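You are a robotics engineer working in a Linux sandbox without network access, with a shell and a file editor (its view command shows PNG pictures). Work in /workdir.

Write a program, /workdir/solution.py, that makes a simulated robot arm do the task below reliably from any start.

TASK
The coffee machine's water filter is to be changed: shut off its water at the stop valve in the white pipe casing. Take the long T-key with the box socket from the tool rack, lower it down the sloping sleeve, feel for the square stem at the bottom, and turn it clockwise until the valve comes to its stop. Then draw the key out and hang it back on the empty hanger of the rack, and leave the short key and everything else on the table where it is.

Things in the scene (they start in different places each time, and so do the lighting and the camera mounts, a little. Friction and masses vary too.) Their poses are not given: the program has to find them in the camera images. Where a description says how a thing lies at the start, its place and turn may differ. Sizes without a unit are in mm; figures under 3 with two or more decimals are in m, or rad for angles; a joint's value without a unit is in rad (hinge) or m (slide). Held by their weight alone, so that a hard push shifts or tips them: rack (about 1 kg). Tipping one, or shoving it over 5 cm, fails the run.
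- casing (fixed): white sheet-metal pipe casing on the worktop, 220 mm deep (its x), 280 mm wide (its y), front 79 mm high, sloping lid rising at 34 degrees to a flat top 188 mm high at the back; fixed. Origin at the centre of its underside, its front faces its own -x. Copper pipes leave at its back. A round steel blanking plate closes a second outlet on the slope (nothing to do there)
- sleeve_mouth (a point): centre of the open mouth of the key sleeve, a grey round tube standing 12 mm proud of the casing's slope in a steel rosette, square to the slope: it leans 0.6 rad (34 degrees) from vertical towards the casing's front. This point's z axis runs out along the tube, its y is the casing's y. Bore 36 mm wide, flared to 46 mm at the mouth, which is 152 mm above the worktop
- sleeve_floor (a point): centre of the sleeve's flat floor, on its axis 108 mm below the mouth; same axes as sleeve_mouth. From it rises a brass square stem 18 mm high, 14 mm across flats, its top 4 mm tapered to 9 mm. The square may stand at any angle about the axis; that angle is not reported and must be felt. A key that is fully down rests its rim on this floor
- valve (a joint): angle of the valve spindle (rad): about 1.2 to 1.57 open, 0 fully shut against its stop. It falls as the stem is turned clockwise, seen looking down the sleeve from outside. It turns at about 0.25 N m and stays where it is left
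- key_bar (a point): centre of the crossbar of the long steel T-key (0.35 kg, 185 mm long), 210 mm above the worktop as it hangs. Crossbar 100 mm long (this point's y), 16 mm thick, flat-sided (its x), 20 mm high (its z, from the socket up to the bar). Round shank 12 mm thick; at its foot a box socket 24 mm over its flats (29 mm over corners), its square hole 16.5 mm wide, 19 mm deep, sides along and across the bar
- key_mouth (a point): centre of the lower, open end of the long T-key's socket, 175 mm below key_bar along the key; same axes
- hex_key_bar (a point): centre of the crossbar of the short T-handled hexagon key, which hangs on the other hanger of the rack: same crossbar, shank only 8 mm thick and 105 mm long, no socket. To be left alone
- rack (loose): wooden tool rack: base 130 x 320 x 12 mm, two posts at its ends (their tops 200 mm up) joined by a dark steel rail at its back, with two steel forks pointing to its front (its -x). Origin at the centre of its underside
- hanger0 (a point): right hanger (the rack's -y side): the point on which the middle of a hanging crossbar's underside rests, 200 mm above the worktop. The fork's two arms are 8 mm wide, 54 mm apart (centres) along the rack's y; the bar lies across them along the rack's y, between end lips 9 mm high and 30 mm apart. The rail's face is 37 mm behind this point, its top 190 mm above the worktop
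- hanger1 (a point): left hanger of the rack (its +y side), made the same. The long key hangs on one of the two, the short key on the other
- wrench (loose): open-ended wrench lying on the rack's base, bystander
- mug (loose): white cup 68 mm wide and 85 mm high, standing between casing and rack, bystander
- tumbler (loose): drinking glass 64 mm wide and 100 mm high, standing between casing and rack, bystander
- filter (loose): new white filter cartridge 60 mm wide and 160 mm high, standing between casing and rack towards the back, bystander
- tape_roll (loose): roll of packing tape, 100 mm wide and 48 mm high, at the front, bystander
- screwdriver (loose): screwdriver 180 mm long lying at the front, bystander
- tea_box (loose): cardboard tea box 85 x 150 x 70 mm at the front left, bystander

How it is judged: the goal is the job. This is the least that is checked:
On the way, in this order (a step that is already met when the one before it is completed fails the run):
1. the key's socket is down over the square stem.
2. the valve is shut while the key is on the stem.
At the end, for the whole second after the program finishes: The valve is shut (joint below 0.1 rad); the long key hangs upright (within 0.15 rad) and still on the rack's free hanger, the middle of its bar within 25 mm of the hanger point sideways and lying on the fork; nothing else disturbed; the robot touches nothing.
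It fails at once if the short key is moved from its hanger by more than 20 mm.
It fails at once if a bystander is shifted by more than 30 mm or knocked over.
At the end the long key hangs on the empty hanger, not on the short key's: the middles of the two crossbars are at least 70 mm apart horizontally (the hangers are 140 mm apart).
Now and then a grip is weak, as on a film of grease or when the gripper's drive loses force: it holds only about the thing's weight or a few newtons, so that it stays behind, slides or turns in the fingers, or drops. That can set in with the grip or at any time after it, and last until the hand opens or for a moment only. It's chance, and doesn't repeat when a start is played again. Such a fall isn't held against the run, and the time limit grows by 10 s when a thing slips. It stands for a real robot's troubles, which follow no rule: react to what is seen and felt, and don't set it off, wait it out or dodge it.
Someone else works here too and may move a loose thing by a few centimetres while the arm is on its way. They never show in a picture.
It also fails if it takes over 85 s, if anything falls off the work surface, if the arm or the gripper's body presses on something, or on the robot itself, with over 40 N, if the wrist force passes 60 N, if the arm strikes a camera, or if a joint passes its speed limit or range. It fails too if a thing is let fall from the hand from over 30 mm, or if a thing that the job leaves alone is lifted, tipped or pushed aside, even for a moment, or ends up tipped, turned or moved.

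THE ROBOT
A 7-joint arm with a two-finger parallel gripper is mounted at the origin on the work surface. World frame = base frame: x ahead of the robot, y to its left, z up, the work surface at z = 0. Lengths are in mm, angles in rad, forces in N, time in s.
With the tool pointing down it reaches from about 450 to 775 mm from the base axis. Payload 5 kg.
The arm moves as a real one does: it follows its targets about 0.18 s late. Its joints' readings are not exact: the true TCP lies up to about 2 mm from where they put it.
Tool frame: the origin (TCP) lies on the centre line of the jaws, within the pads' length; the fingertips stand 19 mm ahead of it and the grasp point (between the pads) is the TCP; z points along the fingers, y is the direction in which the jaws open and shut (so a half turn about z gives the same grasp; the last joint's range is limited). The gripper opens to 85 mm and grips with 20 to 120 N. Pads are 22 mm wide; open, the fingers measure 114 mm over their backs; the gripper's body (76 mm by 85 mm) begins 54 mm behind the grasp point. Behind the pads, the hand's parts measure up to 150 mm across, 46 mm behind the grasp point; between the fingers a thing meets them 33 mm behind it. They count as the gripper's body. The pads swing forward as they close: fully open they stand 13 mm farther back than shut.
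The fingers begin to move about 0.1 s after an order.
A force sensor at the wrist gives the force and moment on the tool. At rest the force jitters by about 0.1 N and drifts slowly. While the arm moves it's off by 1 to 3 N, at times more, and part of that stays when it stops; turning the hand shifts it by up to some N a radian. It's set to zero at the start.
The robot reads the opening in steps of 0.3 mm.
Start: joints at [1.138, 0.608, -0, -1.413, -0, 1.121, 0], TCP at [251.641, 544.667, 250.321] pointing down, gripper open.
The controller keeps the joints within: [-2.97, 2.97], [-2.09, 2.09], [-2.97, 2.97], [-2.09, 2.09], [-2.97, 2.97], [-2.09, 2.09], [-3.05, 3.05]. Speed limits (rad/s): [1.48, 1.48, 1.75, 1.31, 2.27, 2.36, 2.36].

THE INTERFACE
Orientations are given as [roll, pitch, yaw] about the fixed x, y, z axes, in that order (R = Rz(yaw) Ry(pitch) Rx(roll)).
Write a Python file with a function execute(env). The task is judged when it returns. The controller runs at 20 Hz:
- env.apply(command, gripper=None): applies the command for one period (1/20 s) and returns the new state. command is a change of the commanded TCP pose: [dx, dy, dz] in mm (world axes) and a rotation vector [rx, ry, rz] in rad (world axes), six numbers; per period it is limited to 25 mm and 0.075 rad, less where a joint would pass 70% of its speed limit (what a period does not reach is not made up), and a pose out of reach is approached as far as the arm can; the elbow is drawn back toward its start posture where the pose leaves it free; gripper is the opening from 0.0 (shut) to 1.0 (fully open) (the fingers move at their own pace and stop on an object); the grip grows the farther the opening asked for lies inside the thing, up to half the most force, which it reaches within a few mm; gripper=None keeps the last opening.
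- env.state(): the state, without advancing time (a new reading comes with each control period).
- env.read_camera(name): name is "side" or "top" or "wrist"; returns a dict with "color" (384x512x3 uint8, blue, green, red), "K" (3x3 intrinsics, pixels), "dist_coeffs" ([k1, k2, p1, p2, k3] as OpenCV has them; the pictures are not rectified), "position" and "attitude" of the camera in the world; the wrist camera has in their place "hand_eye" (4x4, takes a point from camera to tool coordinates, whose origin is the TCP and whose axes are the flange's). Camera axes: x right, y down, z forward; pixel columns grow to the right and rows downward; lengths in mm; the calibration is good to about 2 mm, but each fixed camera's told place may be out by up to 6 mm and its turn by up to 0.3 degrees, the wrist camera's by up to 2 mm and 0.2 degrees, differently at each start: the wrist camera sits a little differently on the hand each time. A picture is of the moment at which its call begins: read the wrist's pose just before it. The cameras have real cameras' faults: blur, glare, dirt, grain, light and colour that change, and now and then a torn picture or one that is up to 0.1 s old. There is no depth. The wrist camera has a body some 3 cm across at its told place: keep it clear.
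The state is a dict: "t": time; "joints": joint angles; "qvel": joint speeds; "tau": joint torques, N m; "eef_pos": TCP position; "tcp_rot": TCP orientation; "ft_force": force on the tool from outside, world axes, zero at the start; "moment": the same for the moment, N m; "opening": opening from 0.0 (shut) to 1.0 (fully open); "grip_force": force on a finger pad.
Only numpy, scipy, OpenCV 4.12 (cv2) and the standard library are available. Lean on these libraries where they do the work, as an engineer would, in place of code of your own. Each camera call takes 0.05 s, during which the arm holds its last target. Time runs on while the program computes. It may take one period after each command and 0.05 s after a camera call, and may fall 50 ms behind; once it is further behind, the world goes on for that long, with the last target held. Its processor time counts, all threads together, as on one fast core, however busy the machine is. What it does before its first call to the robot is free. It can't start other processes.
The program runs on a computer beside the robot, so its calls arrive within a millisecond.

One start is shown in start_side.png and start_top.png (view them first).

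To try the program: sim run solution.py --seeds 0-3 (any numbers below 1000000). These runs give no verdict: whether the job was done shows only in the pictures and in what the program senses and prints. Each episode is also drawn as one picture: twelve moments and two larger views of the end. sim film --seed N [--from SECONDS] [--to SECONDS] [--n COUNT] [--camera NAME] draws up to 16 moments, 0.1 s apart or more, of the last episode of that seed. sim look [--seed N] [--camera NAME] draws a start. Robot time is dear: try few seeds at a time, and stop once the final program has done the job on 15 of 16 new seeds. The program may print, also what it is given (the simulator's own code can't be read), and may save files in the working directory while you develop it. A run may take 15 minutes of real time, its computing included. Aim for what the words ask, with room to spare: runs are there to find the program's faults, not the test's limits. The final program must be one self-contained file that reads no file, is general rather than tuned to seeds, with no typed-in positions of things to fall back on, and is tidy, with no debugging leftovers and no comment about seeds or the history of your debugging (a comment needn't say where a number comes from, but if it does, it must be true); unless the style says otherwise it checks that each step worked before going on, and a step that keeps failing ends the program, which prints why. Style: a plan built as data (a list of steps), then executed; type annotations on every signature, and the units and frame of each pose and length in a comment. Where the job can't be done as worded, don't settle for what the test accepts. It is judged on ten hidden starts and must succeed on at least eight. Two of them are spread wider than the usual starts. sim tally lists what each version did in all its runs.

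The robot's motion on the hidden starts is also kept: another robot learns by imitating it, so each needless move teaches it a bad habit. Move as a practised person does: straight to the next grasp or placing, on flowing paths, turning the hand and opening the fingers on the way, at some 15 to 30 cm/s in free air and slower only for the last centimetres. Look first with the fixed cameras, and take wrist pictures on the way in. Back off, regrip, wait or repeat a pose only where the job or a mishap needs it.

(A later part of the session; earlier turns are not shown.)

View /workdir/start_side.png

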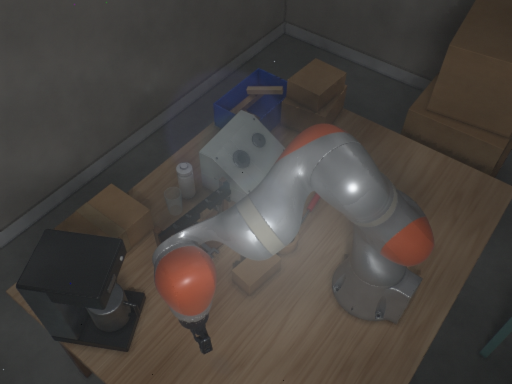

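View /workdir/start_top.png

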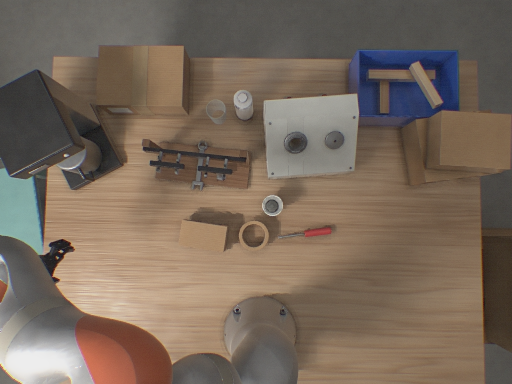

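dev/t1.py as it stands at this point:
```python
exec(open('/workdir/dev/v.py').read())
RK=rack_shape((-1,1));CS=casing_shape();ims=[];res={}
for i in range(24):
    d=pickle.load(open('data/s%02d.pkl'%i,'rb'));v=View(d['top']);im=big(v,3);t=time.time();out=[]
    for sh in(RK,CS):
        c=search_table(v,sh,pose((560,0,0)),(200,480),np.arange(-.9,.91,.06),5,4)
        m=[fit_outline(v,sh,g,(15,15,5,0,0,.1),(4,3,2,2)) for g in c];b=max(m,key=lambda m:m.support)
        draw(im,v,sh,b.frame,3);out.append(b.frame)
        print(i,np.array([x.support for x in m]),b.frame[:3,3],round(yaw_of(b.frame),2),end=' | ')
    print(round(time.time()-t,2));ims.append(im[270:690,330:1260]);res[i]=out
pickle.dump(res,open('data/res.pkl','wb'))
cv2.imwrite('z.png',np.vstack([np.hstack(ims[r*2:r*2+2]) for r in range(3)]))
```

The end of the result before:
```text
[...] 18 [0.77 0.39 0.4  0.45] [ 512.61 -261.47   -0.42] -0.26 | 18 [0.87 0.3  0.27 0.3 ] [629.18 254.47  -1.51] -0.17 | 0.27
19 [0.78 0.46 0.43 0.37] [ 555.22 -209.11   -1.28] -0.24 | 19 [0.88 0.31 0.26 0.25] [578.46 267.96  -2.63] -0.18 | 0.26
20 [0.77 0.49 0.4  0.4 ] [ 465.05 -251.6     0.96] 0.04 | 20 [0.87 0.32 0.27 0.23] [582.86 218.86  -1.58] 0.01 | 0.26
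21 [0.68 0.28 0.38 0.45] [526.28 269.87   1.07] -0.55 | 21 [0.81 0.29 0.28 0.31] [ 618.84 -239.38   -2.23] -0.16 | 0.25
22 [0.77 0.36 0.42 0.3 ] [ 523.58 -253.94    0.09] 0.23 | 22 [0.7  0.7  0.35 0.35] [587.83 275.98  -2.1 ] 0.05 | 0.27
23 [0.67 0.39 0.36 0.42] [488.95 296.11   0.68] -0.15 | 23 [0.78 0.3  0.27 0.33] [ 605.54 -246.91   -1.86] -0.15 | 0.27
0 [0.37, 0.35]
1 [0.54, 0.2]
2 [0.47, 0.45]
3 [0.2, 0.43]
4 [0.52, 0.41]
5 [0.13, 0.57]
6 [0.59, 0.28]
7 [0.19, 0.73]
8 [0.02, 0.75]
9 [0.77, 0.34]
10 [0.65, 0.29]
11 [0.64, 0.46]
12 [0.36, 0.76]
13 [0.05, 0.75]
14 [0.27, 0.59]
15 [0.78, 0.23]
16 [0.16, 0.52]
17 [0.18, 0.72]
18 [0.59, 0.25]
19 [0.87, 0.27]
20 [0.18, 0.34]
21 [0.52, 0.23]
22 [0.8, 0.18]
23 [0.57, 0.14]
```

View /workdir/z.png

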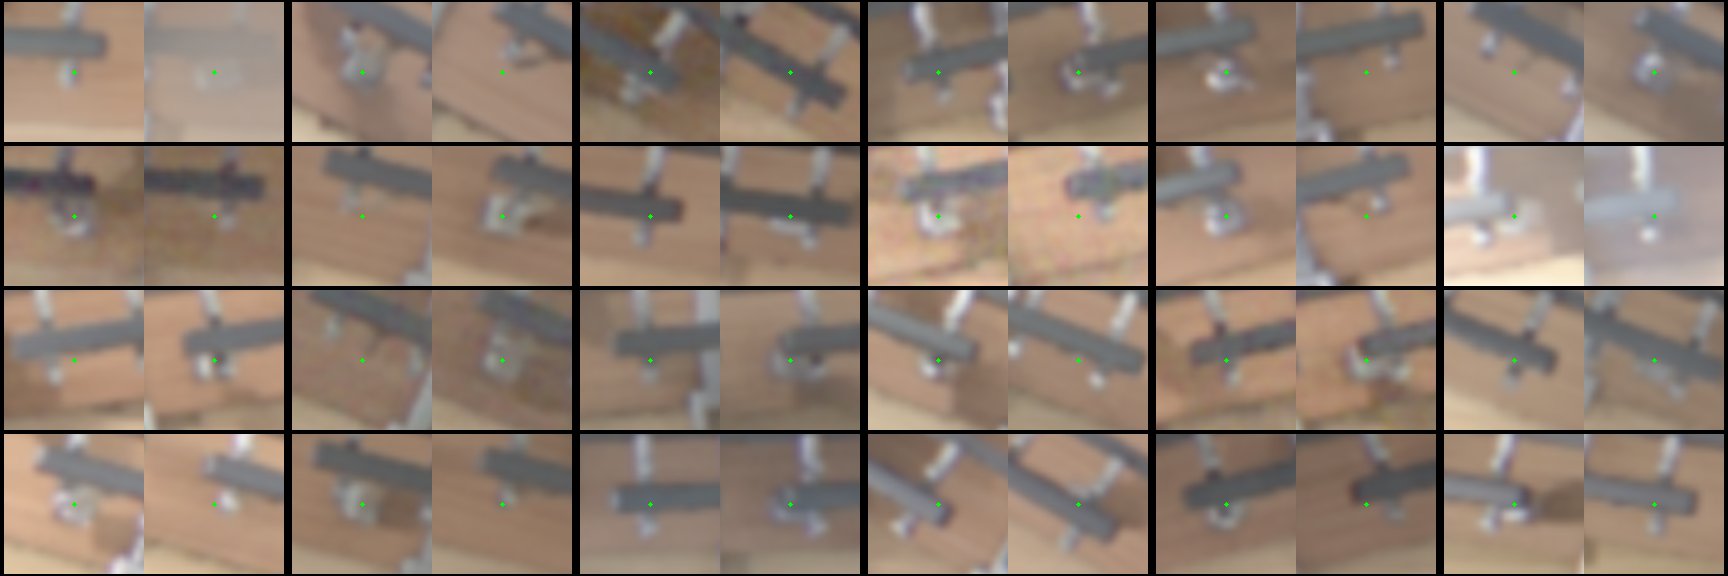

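```bash
cd /workdir; cat > dev/p3_arm.py <<'E'
# ---------------------------------------------------------------- the arm

@dataclass(frozen=True)
class Via:
    """A TCP pose (mm, world) on a route, and the speed (mm/s) of the leg that leads to it."""
    tool: Array
    speed: float


def to_path(tool: Array) -> Array:
    """Path coordinates (mm) of a TCP pose (world): position, then tilt and twist of a key held in it."""
    key = tool @ inv(GRASP)
    tilt = unit(np.cross(UP, key[:3, 2])) * np.arccos(min(key[2, 2], 1.0))
    twist = (yaw_of(pose(turn=-tilt) @ key) + 1.5 * np.pi) % (2 * np.pi) - 1.5 * np.pi
    return np.r_[tool[:3, 3], TURN_RADIUS * tilt[:2], TURN_RADIUS * twist]


def from_path(point: Array) -> Array:
    """TCP pose (mm, world) at the given path coordinates."""
    tool = pose(turn=(*point[3:5] / TURN_RADIUS, 0)) @ yawed(point[5] / TURN_RADIUS) @ GRASP
    tool[:3, 3] = point[:3]
    return tool


def wrist_span(tool: Array) -> Array:
    """Vector (mm, world) from the shoulder to the wrist centre for a TCP pose (mm, world)."""
    return place(tool, (0, 0, -HAND_LENGTH)) - SHOULDER


def reach_margin(tool: Array) -> float:
    """How far (mm) a TCP pose (world) lies inside what the elbow allows; negative outside."""
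    span = np.linalg.norm(wrist_span(tool))
    return float(min(span - SPAN_LIMITS[0], SPAN_LIMITS[1] - span))


def jacobian_at(joints: Array, tcp: Array) -> Array:
    """TCP velocity (mm, rad; world) per unit of joint speed; `tcp` is its position (mm, world)."""
    frame, columns = np.eye(4), []
    for angle, (rise, axis) in zip(joints, JOINTS):
        frame = frame @ pose((0, 0, rise), np.multiply(axis, angle))
        world_axis = frame[:3, :3] @ axis
        columns.append(np.r_[np.cross(world_axis, tcp - frame[:3, 3]), world_axis])
    return np.array(columns).T


class Arm:
    """Keeps track of the commanded TCP pose (mm, world) and moves it along smooth routes."""

    def __init__(self, env: Any) -> None:
        self.env = env
        self.state = env.state()
        self.target = self.tool
        self.velocity = np.zeros(6)  # path coordinates, mm/s
        self.jaws = JAW_TRAVEL  # opening asked for, mm
        self.trail: deque[tuple[float, Array]] = deque(maxlen=4)  # recent (time, TCP pose)

    @property
    def tool(self) -> Array:
        """Measured TCP pose (mm, world)."""
        return pose_rpy(self.state["eef_pos"], self.state["tcp_rot"])

    @property
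    def opening(self) -> float:
        """Measured gap between the pads (mm)."""
        return self.state["opening"] * JAW_TRAVEL

    @property
    def time(self) -> float:
        """Time (s) of the last reading."""
        return self.state["t"]

    def send(self, goal: Array) -> None:
        """One control period towards `goal` (TCP, mm, world), cut to what elbow and joint speeds allow."""
        span = wrist_span(goal)
        goal = pose(unit(span) * np.clip(np.linalg.norm(span), *SPAN_STOPS) - span) @ goal
        step = np.r_[goal[:3, 3] - self.target[:3, 3], turn_between(self.target, goal)]
        rates = np.linalg.pinv(jacobian_at(self.state["joints"], self.state["eef_pos"])) @ step / PERIOD
        step /= max(1.0, np.abs(rates / JOINT_SPEEDS).max() / 0.58, np.linalg.norm(step[:3]) / 24,
                    np.linalg.norm(step[3:]) / 0.072)
        before, position = to_path(self.target), self.target[:3, 3] + step[:3]
        self.target = pose(turn=step[3:]) @ self.target
        self.target[:3, 3] = position
        self.velocity = (to_path(self.target) - before) / PERIOD
        self.state = self.env.apply(step, self.jaws / JAW_TRAVEL)

    def travel(self, route: Callable[[], Sequence[Via]], until: Callable[[], bool] = lambda: False,
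               end_speed: float = 0.0) -> bool:
        """Follow a route, asked for anew in each period, with rounded corners. True if `until` ended it."""
        start, progress, deadline = to_path(self.target), 0.0, self.time + 12
        while self.time < deadline:
            if until():
                return True
            vias, here = route(), to_path(self.target)
            points = np.array([start, *(to_path(via.tool) for via in vias)])
            marks = np.r_[0, np.cumsum(np.linalg.norm(np.diff(points, axis=0), axis=1) + 1e-6)]
            onward = np.minimum(np.interp(progress, range(len(marks)), marks) + np.arange(120), marks[-1])
            samples = np.array([np.interp(onward, marks, column) for column in points.T]).T
            far = np.linalg.norm(samples - here, axis=1) > 5 + 0.22 * np.linalg.norm(self.velocity)
            aim = far.argmax() if far.any() else -1
            progress, gap = np.interp(onward[aim], marks, range(len(marks))), samples[aim] - here
            ahead = marks - onward[aim] + np.linalg.norm(gap)
            if ahead[-1] < max(0.3, end_speed * PERIOD):
                return False
            limits = [np.sqrt(via.speed ** 2 + 2 * BRAKING * max(ahead[leg], 0))
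                      for leg, via in enumerate(vias) if ahead[leg + 1] > 0]
            speed = min(*limits, np.sqrt(end_speed ** 2 + 2 * BRAKING * ahead[-1]), ahead[-1] / PERIOD)
            change = unit(gap) * speed - self.velocity
            change /= max(1.0, np.linalg.norm(change) / (ACCELERATION * PERIOD))
            self.send(from_path(here + (self.velocity + change) * PERIOD))
        raise Mishap("the arm did not get to the end of its route")

    def look(self, camera: str) -> View:
        """Take a picture; the wrist camera's comes with the pose the hand had at that moment."""
        self.state = self.env.state()
        shot = self.env.read_camera(camera)
        return View(shot, self.tool, self.opening) if camera == "wrist" else View(shot)


E
cat >> dev/p0_head.py <<'E'
PERIOD=.05;JAW_TRAVEL=85.;TURN_RADIUS=230.;HAND_LENGTH=280.4;SHOULDER=np.array([0,0,360.]);UP=np.array([0,0,1.])
SPAN_LIMITS=(424,790);SPAN_STOPS=(415,805);BRAKING=450.;ACCELERATION=900.
JOINT_SPEEDS=np.array([1.48, 1.48, 1.75, 1.31, 2.27, 2.36, 2.36])
JOINTS=((0,(0,0,1)),(360,(0,1,0)),(0,(0,0,1)),(420,(0,-1,0)),(0,(0,0,1)),(400,(0,1,0)),(0,(0,0,1)))
class Mishap(Exception): pass
E
cat > dev/logw.py <<'E'

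import pickle as _pk, time as _tm
class _Log:
    def __init__(s,env): s.e=env;s.L=[];s.P=[];s.notes=[]
    def state(s): return s.e.state()
    def apply(s,c,g=None):
        st=s.e.apply(c,g);s.L.append((np.array(c),g,st));return st
    def read_camera(s,n):
        st=s.e.state();d=s.e.read_camera(n);s.P.append((n,st,d));return d
_exec=execute
def note(k,*a): _LG.notes.append((k,_LG.L[-1][2]['t'] if _LG.L else 0,len(_LG.P)-1,*a))
def execute(env):
    global _LG
    _LG=_Log(env)
    try: _exec(_LG)
    finally:
        tag='%d_%d'%tuple(np.round(_LG.P[0][2]['position'][1:]*10))
        _pk.dump((_LG.L,_LG.P,_LG.notes),open('/workdir/data/run_%s.pkl'%tag,'wb'));print('LOG',tag)
E
cat > dev/ex2_tail.py <<'E'
SLEEVE=pose((-24.6,51,152),(0,-.6,0))
GRASP=pose((0,4,0))@yawed(np.pi/2)@pose(turn=(0,.7,0))@pose(turn=(np.pi,0,0))
RK=rack_shape((-1,1));CS=casing_shape();BAR=block_shape([(bar_box((0,0,0)),4.)])
def execute(env):
    np.set_printoptions(precision=2,suppress=True)
    arm=Arm(env);v=arm.look('top');o=[]
    for sh in(RK,CS):
        c=search_table(v,sh,pose((560,0,0)),(200,480),np.arange(-.9,.91,.06),5,2)
        o.append(max((fit_outline(v,sh,g,(15,15,1,0,0,.1),(4,3,2,2)) for g in c),key=lambda m:m.support).frame)
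    rack,cas=o;side=-1 if rack[1,3]>0 else 1
    K=[rack@pose((0,70*side,210))];last=[0];arm.jaws=38
    def watch():
        nonlocal rack
        if arm.time-last[0]>.28 and np.linalg.norm(arm.tool[:3,3]-K[0][:3,3])<400:
            v=arm.look('wrist');last[0]=arm.time;t=_tm.process_time()
            c=search_table(v,RK,rack,(45,45),np.arange(-.1,.11,.05),2.5,1)
            if c:
                m=fit_outline(v,RK,c[0],(8,8,2,.002,.002,.03))
                if m.support>.45 and m.samples>80: rack=m.frame
                k=fit_outline(v,BAR,rack@pose((0,70*side,210)),(5,3,.5,0,0,.05))
                if k.support>.5:K[0]=k.frame
                print(round(arm.time,2),m.support,m.samples,m.frame[:3,3],k.support,(inv(rack)@k.frame)[:3,3],_tm.process_time()-t)
        return False
    arm.travel(lambda:[Via(pose((-25,25,110))@K[0]@GRASP,300),Via(pose((0,0,50))@K[0]@pose((0,15,0))@GRASP,250),Via(K[0]@GRASP,100)],watch)
    for i in range(5):arm.send(arm.target)
    arm.look('wrist');arm.jaws=0
    for i in range(12):arm.send(arm.target)
    arm.look('wrist');print(arm.state)
    S=[cas@SLEEVE]
    def key(d,phi,sh=(0,0)): return S[0]@pose((*sh,175-d))@yawed(phi-np.pi/2)
    phi=1.1;note('lift')
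    def w2():
        if arm.time-last[0]>.28:
            v=arm.look('wrist');last[0]=arm.time
            m=fit_outline(v,CS,cas,(8,8,2,.002,.002,.01),(12,8,5,3,2));print(round(arm.time,2),m.support,m.samples,(m.frame@SLEEVE)[:3,3])
            if m.support>.5 and m.samples>50:S[0]=m.frame@SLEEVE
        return False
    arm.travel(lambda:[Via(K[0]@pose((0,0,25))@GRASP,100),Via(K[0]@pose((-55,0,90))@GRASP,250),Via(pose((0,0,25))@key(-50,phi)@GRASP,280),Via(key(-30,phi)@GRASP,120),Via(key(-10,phi)@GRASP,60)],w2)
    for i in range(8):arm.send(arm.target)
    w2();note('in',S[0]);F0=arm.state['ft_force'].copy();M0=arm.state['moment'].copy()
    F=lambda:(arm.state['ft_force']-F0)@S[0][:3,:3]
    d=-10
    while d<70 and np.linalg.norm(F())<15: d+=2;arm.send(key(d,phi)@GRASP)
    for i in range(8):arm.send(arm.target)
    note('lat')
    for ax in(0,1):
        for sg in(1,-1):
            sh=np.zeros(2)
            while abs(sh[ax])<10 and np.linalg.norm(F())<5: sh[ax]+=.3*sg;arm.send(key(d,phi,sh)@GRASP)
            for i in range(6):arm.send(key(d,phi,sh*(5-i)/6)@GRASP)
            for i in range(4):arm.send(arm.target)
    note('down')
    while d<112 and F()[2]<10: d+=.25 if d>84 else 1;arm.send(key(d,phi)@GRASP)
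    note('turn');arm.look('wrist')
    while phi>-1.6:
        f=F()[2];d+=np.clip(.03*(7-f),-.4,.3);phi-=.025*np.clip(f/5,.2,1)
        arm.send(key(d,phi)@GRASP)
        T=arm.tool;r=place(key(d,phi),(0,0,-175))-place(T,(0,0,-154))
        M=arm.state['moment']-np.cross(T[:3,2]*1.126+3.43e-3*(place(key(d,phi),(0,0,-70))-place(T,(0,0,-154))),-UP)
        if M@unit(r)>1.1 or np.linalg.norm(F())>30:break
    note('end')
    for i in range(10):arm.send(arm.target)
    arm.look('wrist')
E
cat dev/p0_head.py dev/p1_geom.py dev/p2_vis.py dev/p3_arm.py dev/ex2_tail.py dev/logw.py > dev/ex2.py; sim run dev/ex2.py --seeds 0-1
```

```text
seed 0: ran (31.48 s, 0.18 s of it while the program computed)
  peaks (forces smoothed over 0.04 s; joint_speed as a share of its limit): {'wrist_N': 20.04, 'joint_speed': 0.37}
  printed:
    1.28 0.5646641850471497 34 [539.71 187.35   0.14] 0.0 [  0. -70. 210.] 0.007317755999999953
    1.58 0.4864721894264221 102 [541.28 186.17  -0.97] 0.0 [  0. -70. 210.] 0.007998406000000013
    1.88 0.39951589703559875 166 [539.71 185.84  -1.05] 0.44207775592803955 [ -2.69 -69.22 209.95] 0.00799870700000005
    2.18 0.4665083587169647 179 [540.86 187.64  -0.83] 0.40176671743392944 [ -1.41 -69.39 209.97] 0.01199667900000001
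    2.48 0.5816331505775452 158 [541.03 189.12  -0.59] 0.53824383020401 [ -0.44 -71.07 210.02] 0.015924673
    2.78 0.5915968418121338 144 [540.85 190.54   0.18] 0.5364526510238647 [ -0.04 -71.1  210.04] 0.011857498999999994
    3.08 0.5545077919960022 130 [540.61 190.95   0.17] 0.5264226198196411 [ -0.07 -71.27 210.03] 0.014797791999999976
    {'t': 4.2333, 'joints': array([ 0.66,  0.81, -0.24, -1.39, -0.43,  1.36, -0.87]), 'qvel': array([ 0.01,  0.  , -0.01, -0.  ,  0.01, -0.  , -0.01]), 'tau': array([ -0.09, -61.57,  -5.58,  19.95,  -1.44,   0.75,  -0.03]), 'eef_pos': array([536.23, 123.81, 210.34]), 'tcp_rot': array([3.14, 0.7 , 1.5 ]), 'ft_force': array([-0.68, -0.03,  2.44]), 'moment': array([ 0.34,  0.01, -0.03]), 'grip_force': 59.76495802402496, 'opening': 0.1763934426229508}
    4.28 0.5958335399627686 20 [ 511.49 -105.86  152.37]
    4.58 0.5897737741470337 21 [ 512.19 -101.97  151.96]
    4.88 0.5481806993484497 32 [ 511.27 -105.22  152.28]
    5.18 0.4157434403896332 67 [ 512.24 -103.01  152.38]
    5.48 0.6255173087120056 111 [ 512.59 -110.98  151.26]
    5.78 0.713568389415741 124 [ 512.69 -110.69  151.11]
    6.08 0.6962392330169678 119 [ 512.82 -110.17  151.06]
    6.38 0.7510933876037598 83 [ 514.05 -108.28  150.84]
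    6.68 0.6871238350868225 78 [ 514.1  -107.39  150.38]
    6.98 0.7656707167625427 83 [ 514.1  -107.11  150.46]
    7.53 0.7021941542625427 86 [ 513.44 -107.71  150.57]
    LOG 58_12785
seed 1: stopped at 29.72 s: the force at the wrist passed 60 N (29.72 s, 0.18 s of it while the program computed)
  peaks (forces smoothed over 0.04 s; joint_speed as a share of its limit): {'wrist_N': 60.75, 'joint_speed': 0.43}
  printed:
    2.28 0.7861860394477844 19 [ 545.33 -265.8     0.03] 0.0 [ -0.  70. 210.] 0.0039793229999999236
    2.58 0.4493502378463745 73 [ 544.75 -264.89   -0.53] 0.3457219898700714 [ -3.48  69.99 209.96] 0.00800050699999999
    2.88 0.48911505937576294 141 [ 547.52 -262.02    0.75] 0.2959078550338745 [  1.37  67.91 210.07] 0.011988949999999998
    3.18 0.5625356435775757 174 [ 548.29 -261.04    1.  ] 0.44760897755622864 [ -1.74  70.11 209.98] 0.011930978999999953
    3.48 0.6020170450210571 217 [ 549.06 -260.12    0.79] 0.4946250319480896 [ -1.11  70.37 209.99] 0.015713650999999995
    3.78 0.4849070608615875 191 [ 550.89 -263.79   -0.46] 0.5298317074775696 [ -1.55  69.85 210.01] 0.011942958999999975
    4.08 0.3459232747554779 149 [ 550.31 -263.25   -0.62] 0.5489010810852051 [ -1.97  68.49 210.08] 0.014812221000000014
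    {'t': 5.1833, 'joints': array([ 0.11,  0.92, -0.32, -1.2 , -0.4 ,  1.37, -1.03]), 'qvel': array([-0.  ,  0.  ,  0.01, -0.  , -0.  ,  0.  ,  0.  ]), 'tau': array([ -0.21, -67.08,  -7.48,  21.05,  -1.73,   0.7 ,  -0.04]), 'eef_pos': array([ 583.47, -199.11,  209.77]), 'tcp_rot': array([3.14, 0.7 , 1.05]), 'ft_force': array([0.37, 0.9 , 3.02]), 'moment': array([ 0.39, -0.25, -0.02]), 'grip_force': 60.041409730911255, 'opening': 0.1763934426229508}
    5.23 0.0 0 [484.03 229.91 151.92]
    5.53 0.0 0 [484.03 229.91 151.92]
    5.83 0.0 0 [484.03 229.91 151.92]
    6.13 0.0 0 [484.03 229.91 151.92]
    6.43 0.0 0 [484.03 229.91 151.92]
    6.73 0.0 0 [484.03 229.91 151.92]
    7.03 0.0 0 [484.03 229.91 151.92]
    7.33 0.417172908782959 16 [486.12 224.02 152.12]
    7.63 0.424478679895401 41 [486.28 221.33 152.22]
    7.93 0.3820423185825348 55 [485.91 220.59 151.98]
    8.23 0.49906793236732483 74 [486.68 219.71 151.57]
    8.53 0.5955489277839661 85 [487.32 218.79 150.97]
    8.83 0.6334920525550842 87 [487.48 217.98 150.7 ]
    9.33 0.6203821301460266 85 [487.26 218.39 150.71]
    LOG 163_12995
seed 0 drawn, picture: /workdir/pics/film_30_0.png
seed 1 drawn, picture: /workdir/pics/film_30_1.png
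2 run
```

```bash
cd /workdir; cat > dev/plot.py <<'E'
import cv2,numpy as np
def plot(panels,fn,W=1800,H=200,marks=()):
    ims=[]
    for name,t,Y in panels:
        Y=np.array(Y,float).reshape(len(t),-1);im=np.full((H,W,3),255,'u1');lo,hi=np.nanmin(Y),np.nanmax(Y)+1e-6
        X=lambda x:(60+(np.asarray(x)-t[0])/(t[-1]-t[0])*(W-70)).astype(int);V=lambda y:(H-15-(np.asarray(y)-lo)/(hi-lo)*(H-30)).astype(int)
        st=10**np.floor(np.log10((hi-lo)/3));st*=1 if (hi-lo)/st<8 else 2 if (hi-lo)/st<16 else 5
        for y in np.arange(np.ceil(lo/st)*st,hi,st): cv2.line(im,(60,int(V(y))),(W,int(V(y))),(220,)*3);cv2.putText(im,'%.3g'%round(y,6),(2,int(V(y))+4),0,.4,(0,0,0))
        for x in np.arange(np.ceil(t[0]),t[-1]): cv2.line(im,(int(X(x)),0),(int(X(x)),H),(230,)*3);cv2.putText(im,'%d'%x,(int(X(x)),H-2),0,.35,(0,0,0))
        for k,x in marks: cv2.line(im,(int(X(x)),0),(int(X(x)),H),(200,120,200));cv2.putText(im,k,(int(X(x)),24),0,.4,(200,0,200))
        for y,c in zip(Y.T,((0,0,255),(0,150,0),(255,0,0),(0,0,0),(0,160,220),(200,0,200),(160,160,0))): cv2.polylines(im,[np.c_[X(t),V(y)].astype('i4')],False,c,1,cv2.LINE_AA)
        cv2.putText(im,name,(65,12),0,.5,(0,0,0));ims.append(im)
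    cv2.imwrite(fn,np.vstack(ims))
E
cat > dev/a2.py <<'E'
exec(open('/workdir/dev/v.py').read());exec(open('dev/plot.py').read())
GRASP=pose((0,4,0))@yawed(np.pi/2)@pose(turn=(0,.7,0))@pose(turn=(np.pi,0,0))
for n,tag in enumerate(('58_12785','163_12995')):
    L,P,N=pickle.load(open(f'data/run_{tag}.pkl','rb'));t0,S=[(x[1],x[3]) for x in N if x[0]=='in'][0]
    t=np.array([s['t'] for _,_,s in L]);cmd=np.cumsum([c[:3] for c,_,_ in L],0)+P[0][1]['eef_pos'];k=t>=t0
    T=np.array([pose_rpy(s['eef_pos'],s['tcp_rot']) for _,_,s in L]);K=inv(S)@T@inv(GRASP);tip=K[:,:3,3]-175*K[:,:3,2]
    F=np.array([s['ft_force'] for _,_,s in L]);M=np.array([s['moment'] for _,_,s in L]);F-=F[k][0]
    pre=(t>t0-2.5)&(t<=t0)
    A=np.stack([np.cross(T[:,:3,j],-UP) for j in range(3)]+[np.tile(np.eye(3)[j],(len(t),1)) for j in range(3)],2)
    w=np.linalg.lstsq(np.r_[A[pre].reshape(-1,6),np.eye(6)[3:]*3],np.r_[M[pre].ravel(),0,0,0],rcond=None)[0];print(w);M=M-A@w
    tw=(T@inv(GRASP))[:,:3,3]-175*(T@inv(GRASP))[:,:3,2]
    for d in range(100,200,10):
        r=(tw-T[:,:3,3]+d*T[:,:3,2])/1e3;e=((M-np.cross(r,F))*T[:,:3,1]).sum(1)[k&(t<t0+14)];print(d,e.std().round(3),end='; ')
    r=(tw-T[:,:3,3]+154*T[:,:3,2])/1e3;tau=(M*unit(r)).sum(1)/(unit(r)@S[:3,2])
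    plot([('tip xy',t[k],tip[k,:2]),('depth',t[k],-tip[k,2]),('cmd-meas',t[k],((cmd-T[:,:3,3])@S[:3,:3])[k].clip(-4,4)),('F',t[k],(F@S[:3,:3])[k].clip(-25,25)),('M tool',t[k],np.einsum('ni,nij->nj',M,T[:,:3,:3])[k]),('tau,phi',t[k],np.c_[tau,np.unwrap([yaw_of(x) for x in K])+1.57][k]),('open',t[k],np.array([(s['opening']*85,s['grip_force']/4) for _,_,s in L])[k])],f'z{n}.png',H=170,marks=[x[:2] for x in N])
    im=[d['color'] for nm,s,d in P[1:]][-20:]
    cv2.imwrite(f'w{n}.png',cv2.resize(np.vstack([np.hstack(im[r*5:r*5+5]) for r in range(4)]),None,fx=.75,fy=.75))
E
python3 dev/a2.py
```

View /workdir/z0.png

View /workdir/z1.png

View /workdir/w0.png

```text
[ 0.08 -0.03  1.98 -0.    0.02 -0.  ]
100 0.19; 110 0.176; 120 0.162; 130 0.149; 140 0.138; 150 0.128; 160 0.119; 170 0.112; 180 0.108; 190 0.107; [ 0.1  -0.02  2.04 -0.    0.    0.01]
100 0.136; 110 0.126; 120 0.117; 130 0.11; 140 0.104; 150 0.1; 160 0.099; 170 0.1; 180 0.102; 190 0.107;
```

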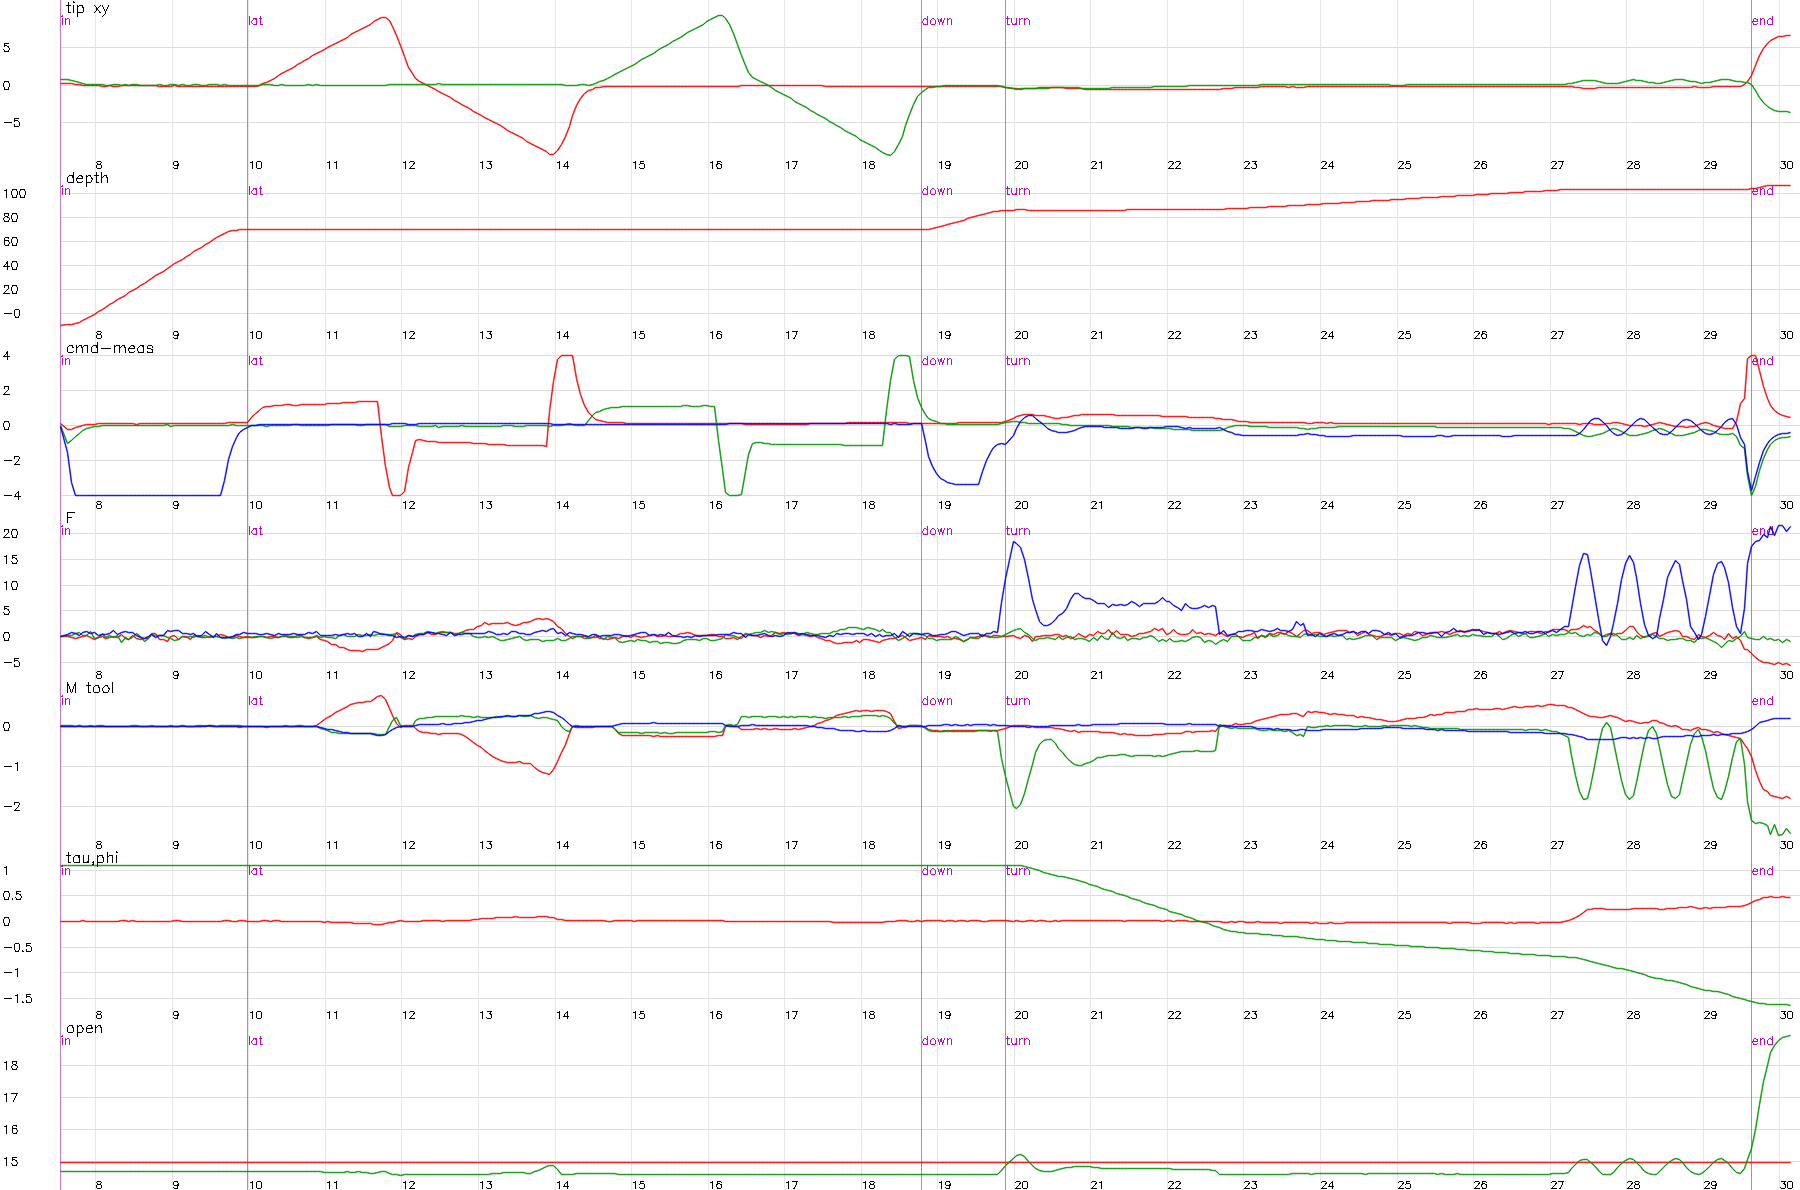

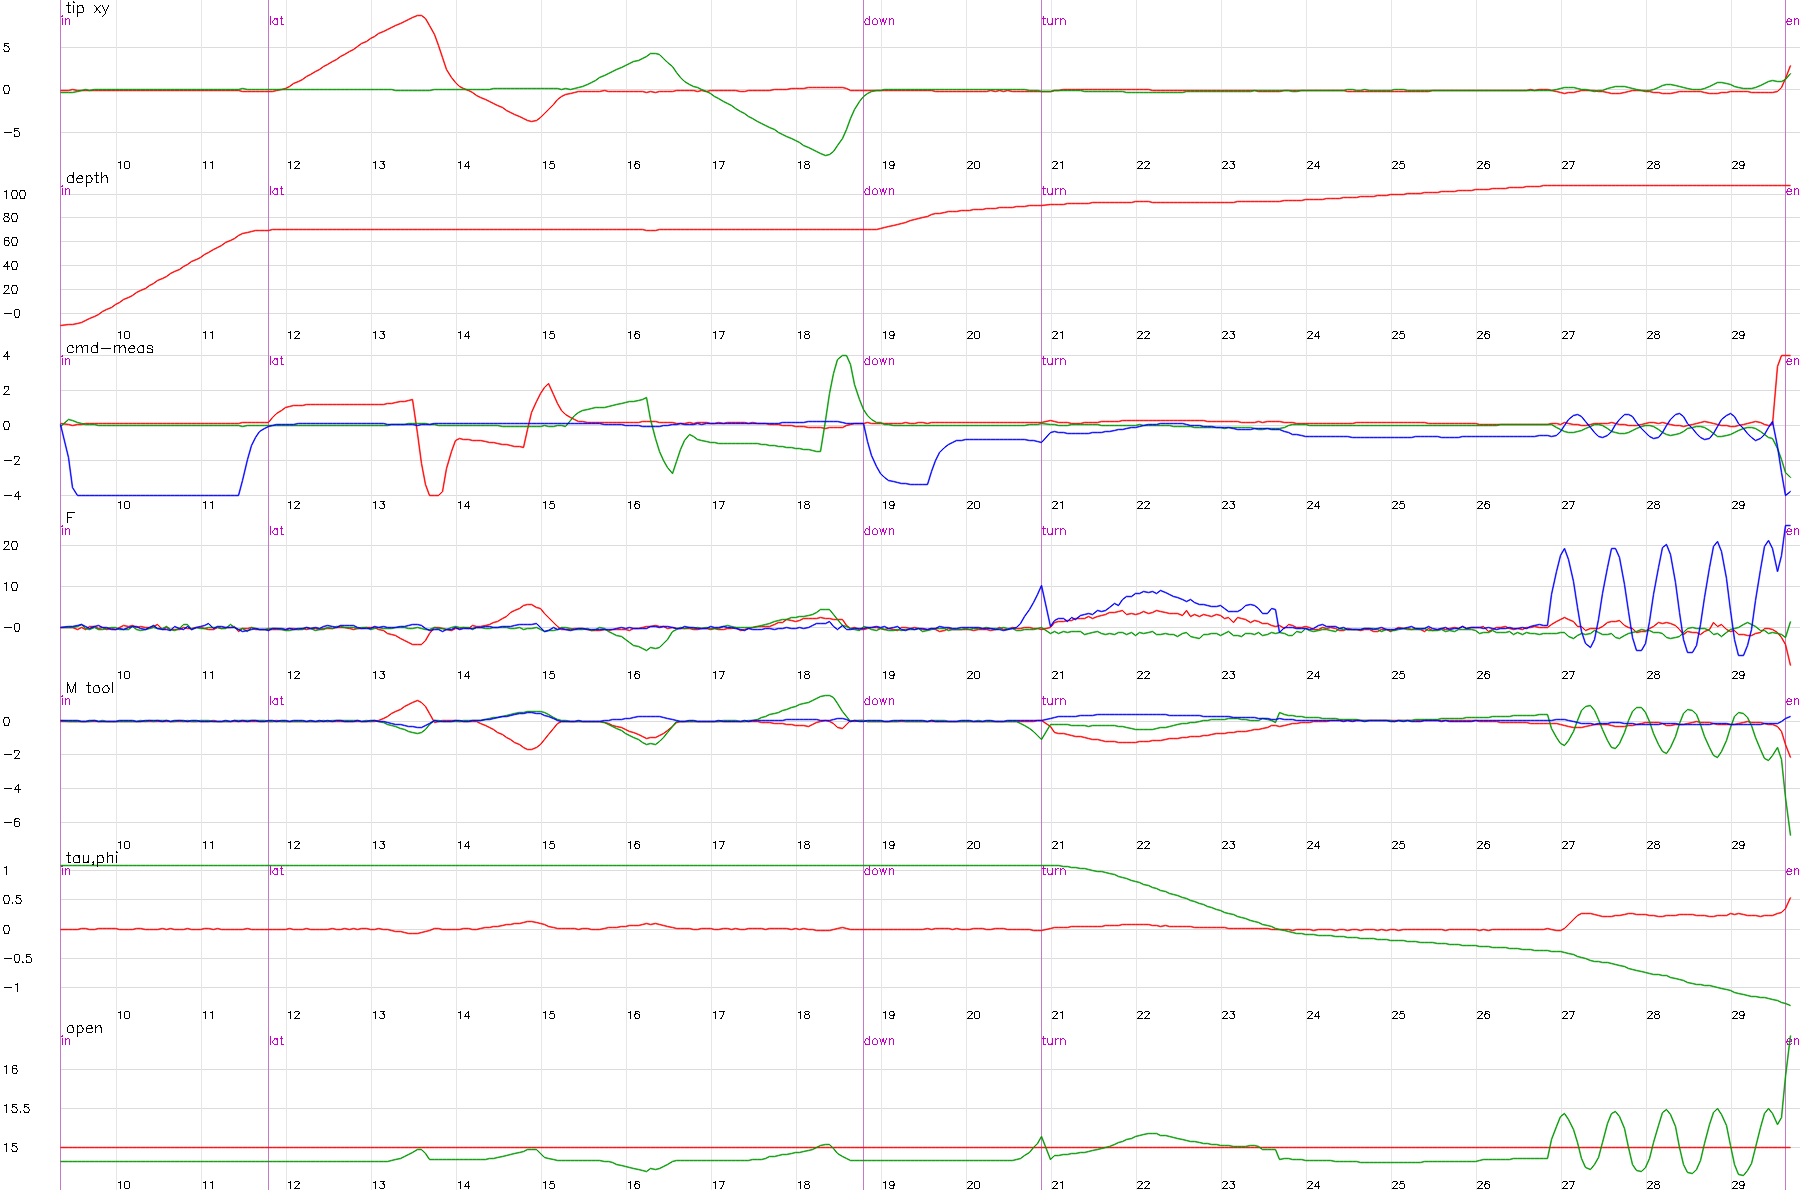

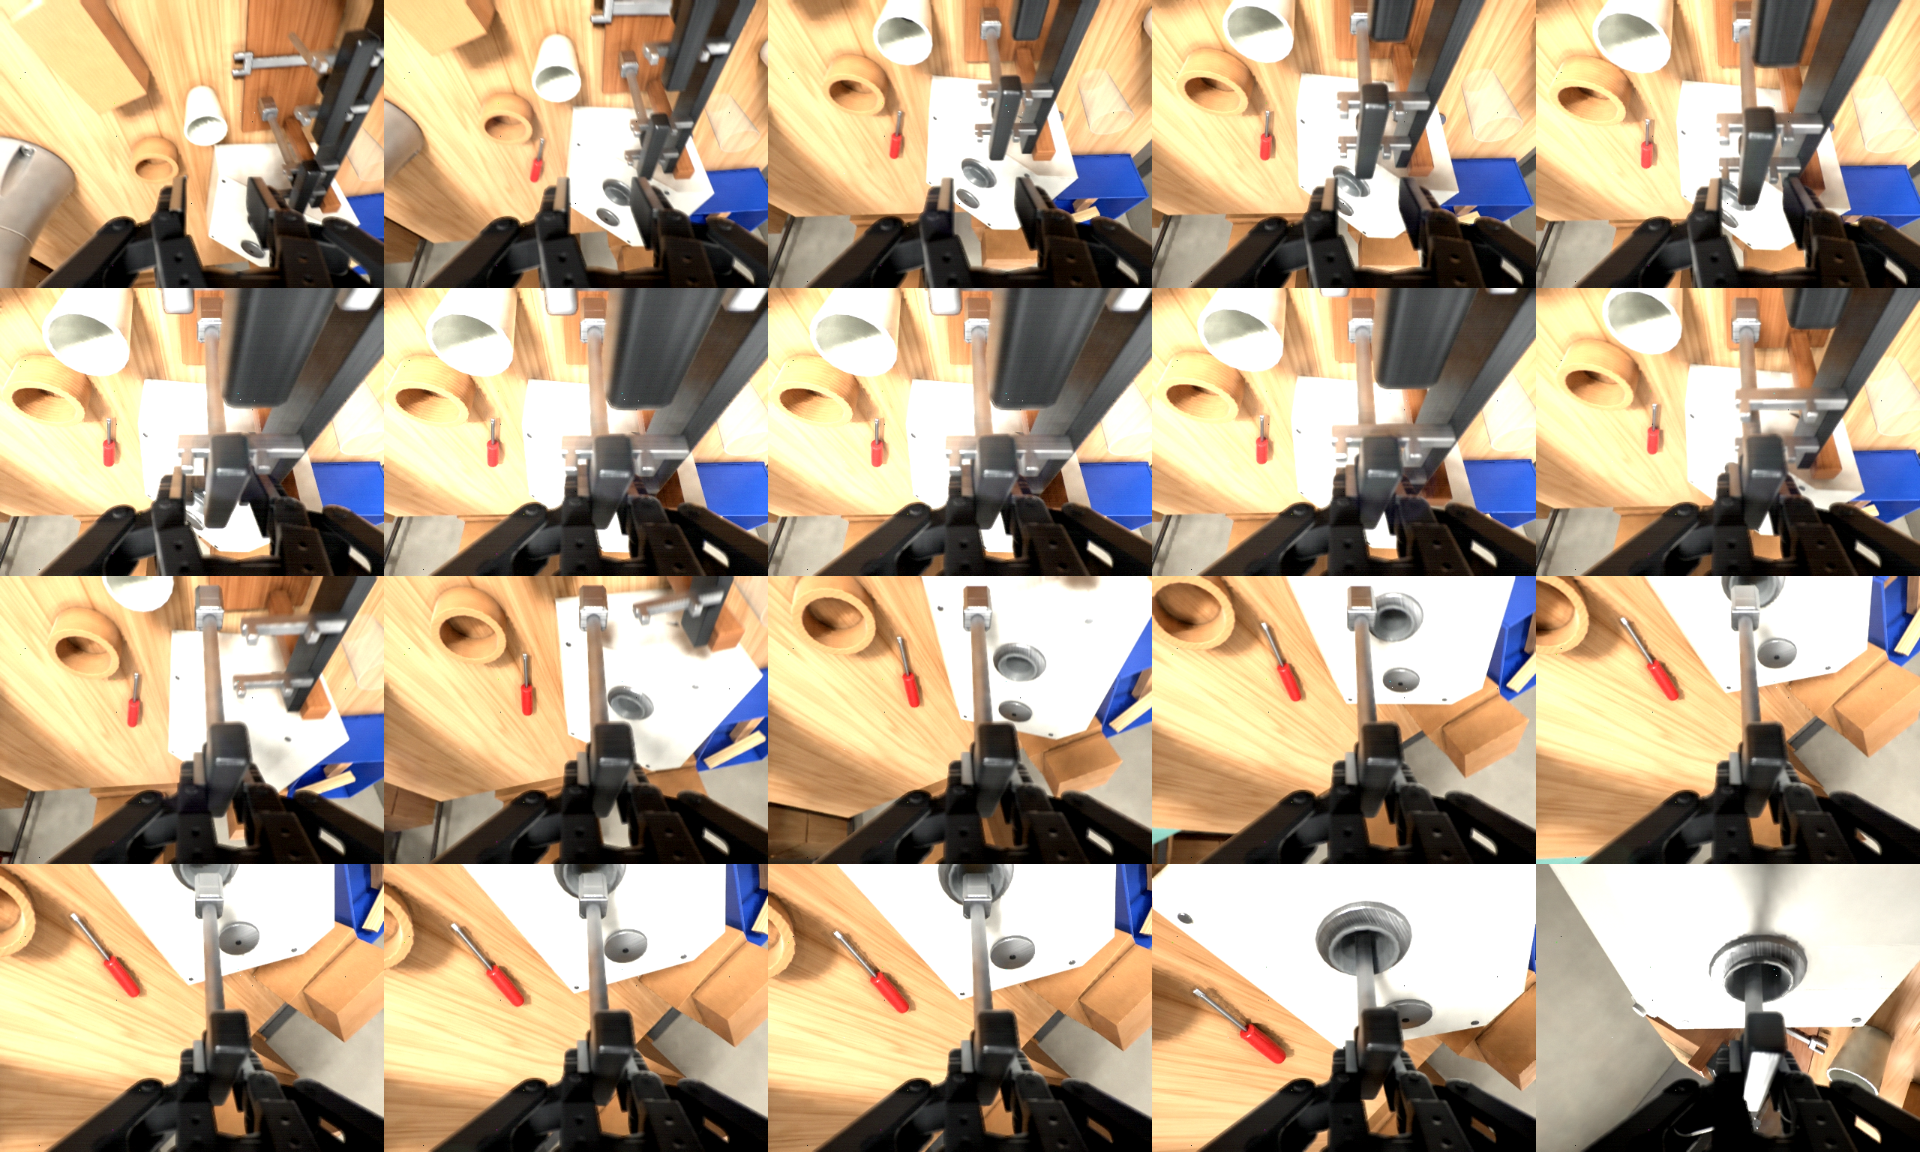

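```bash
cd /workdir; cat > dev/a3.py <<'E'
exec(open('/workdir/dev/v.py').read())
GRASP=pose((0,4,0))@yawed(np.pi/2)@pose(turn=(0,.7,0))@pose(turn=(np.pi,0,0))
b=block_shape([(bar_box((0,0,0)),3.),(Box((-12,-12,-175),(12,12,-147)),3.)])
KEY=Shape(np.vstack([b.edges,rod_edges(6,-147,-10,6)]),b.solids)
ims=[]
for n,tag in enumerate(('58_12785','163_12995')):
    L,P,N=pickle.load(open(f'data/run_{tag}.pkl','rb'))
    for i in(8,9,14,19,21):
        _,s,c=P[i];T=pose_rpy(s['eef_pos'],s['tcp_rot']);v=View(c,T,s['opening']*85);g=T@inv(GRASP)
        m=fit_outline(v,KEY,g,(2,5,5,.05,.005,.005),(12,8,5,3,2));print(n,i,m.support,(inv(g)@m.frame)[:3,3],turn_between(np.eye(4),inv(g)@m.frame)*175)
        im=big(v,2.4);draw(im,v,KEY,m.frame,2.4);ims.append(im[:850,510:890])
cv2.imwrite('z.png',np.vstack([np.hstack(ims[:5]),np.hstack(ims[5:])]))
E
python3 dev/a3.py
```

View /workdir/z.png

```text
0 8 0.4857694208621979 [ 0.69 -1.64 -2.73] [-8.58 -1.14  0.05]
0 9 0.23869335651397705 [ 0.28 -0.89 -3.48] [ 8.13 -0.58  0.15]
0 14 0.7217102646827698 [ 0.27 -0.48 -0.34] [ 0.75 -0.17  0.12]
0 19 0.6796368360519409 [0.16 0.56 0.79] [0.89 0.03 0.03]
0 21 0.690685510635376 [0.16 0.42 0.78] [0.67 0.15 0.01]
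1 8 0.3763555884361267 [ 1.83 -1.32 -1.26] [ 0.66 -0.33  0.03]
1 9 0.534492552280426 [-0.86 -0.95 -1.48] [ 0.31  0.42 -0.02]
1 14 0.7265132069587708 [-2.12  0.75  0.72] [-0.2   0.66 -0.01]
1 19 0.7917328476905823 [-2.22  0.08  0.49] [1.1  0.54 0.06]
1 21 0.727195143699646 [-2.17 -0.14  0.02] [0.51 0.48 0.03]
```

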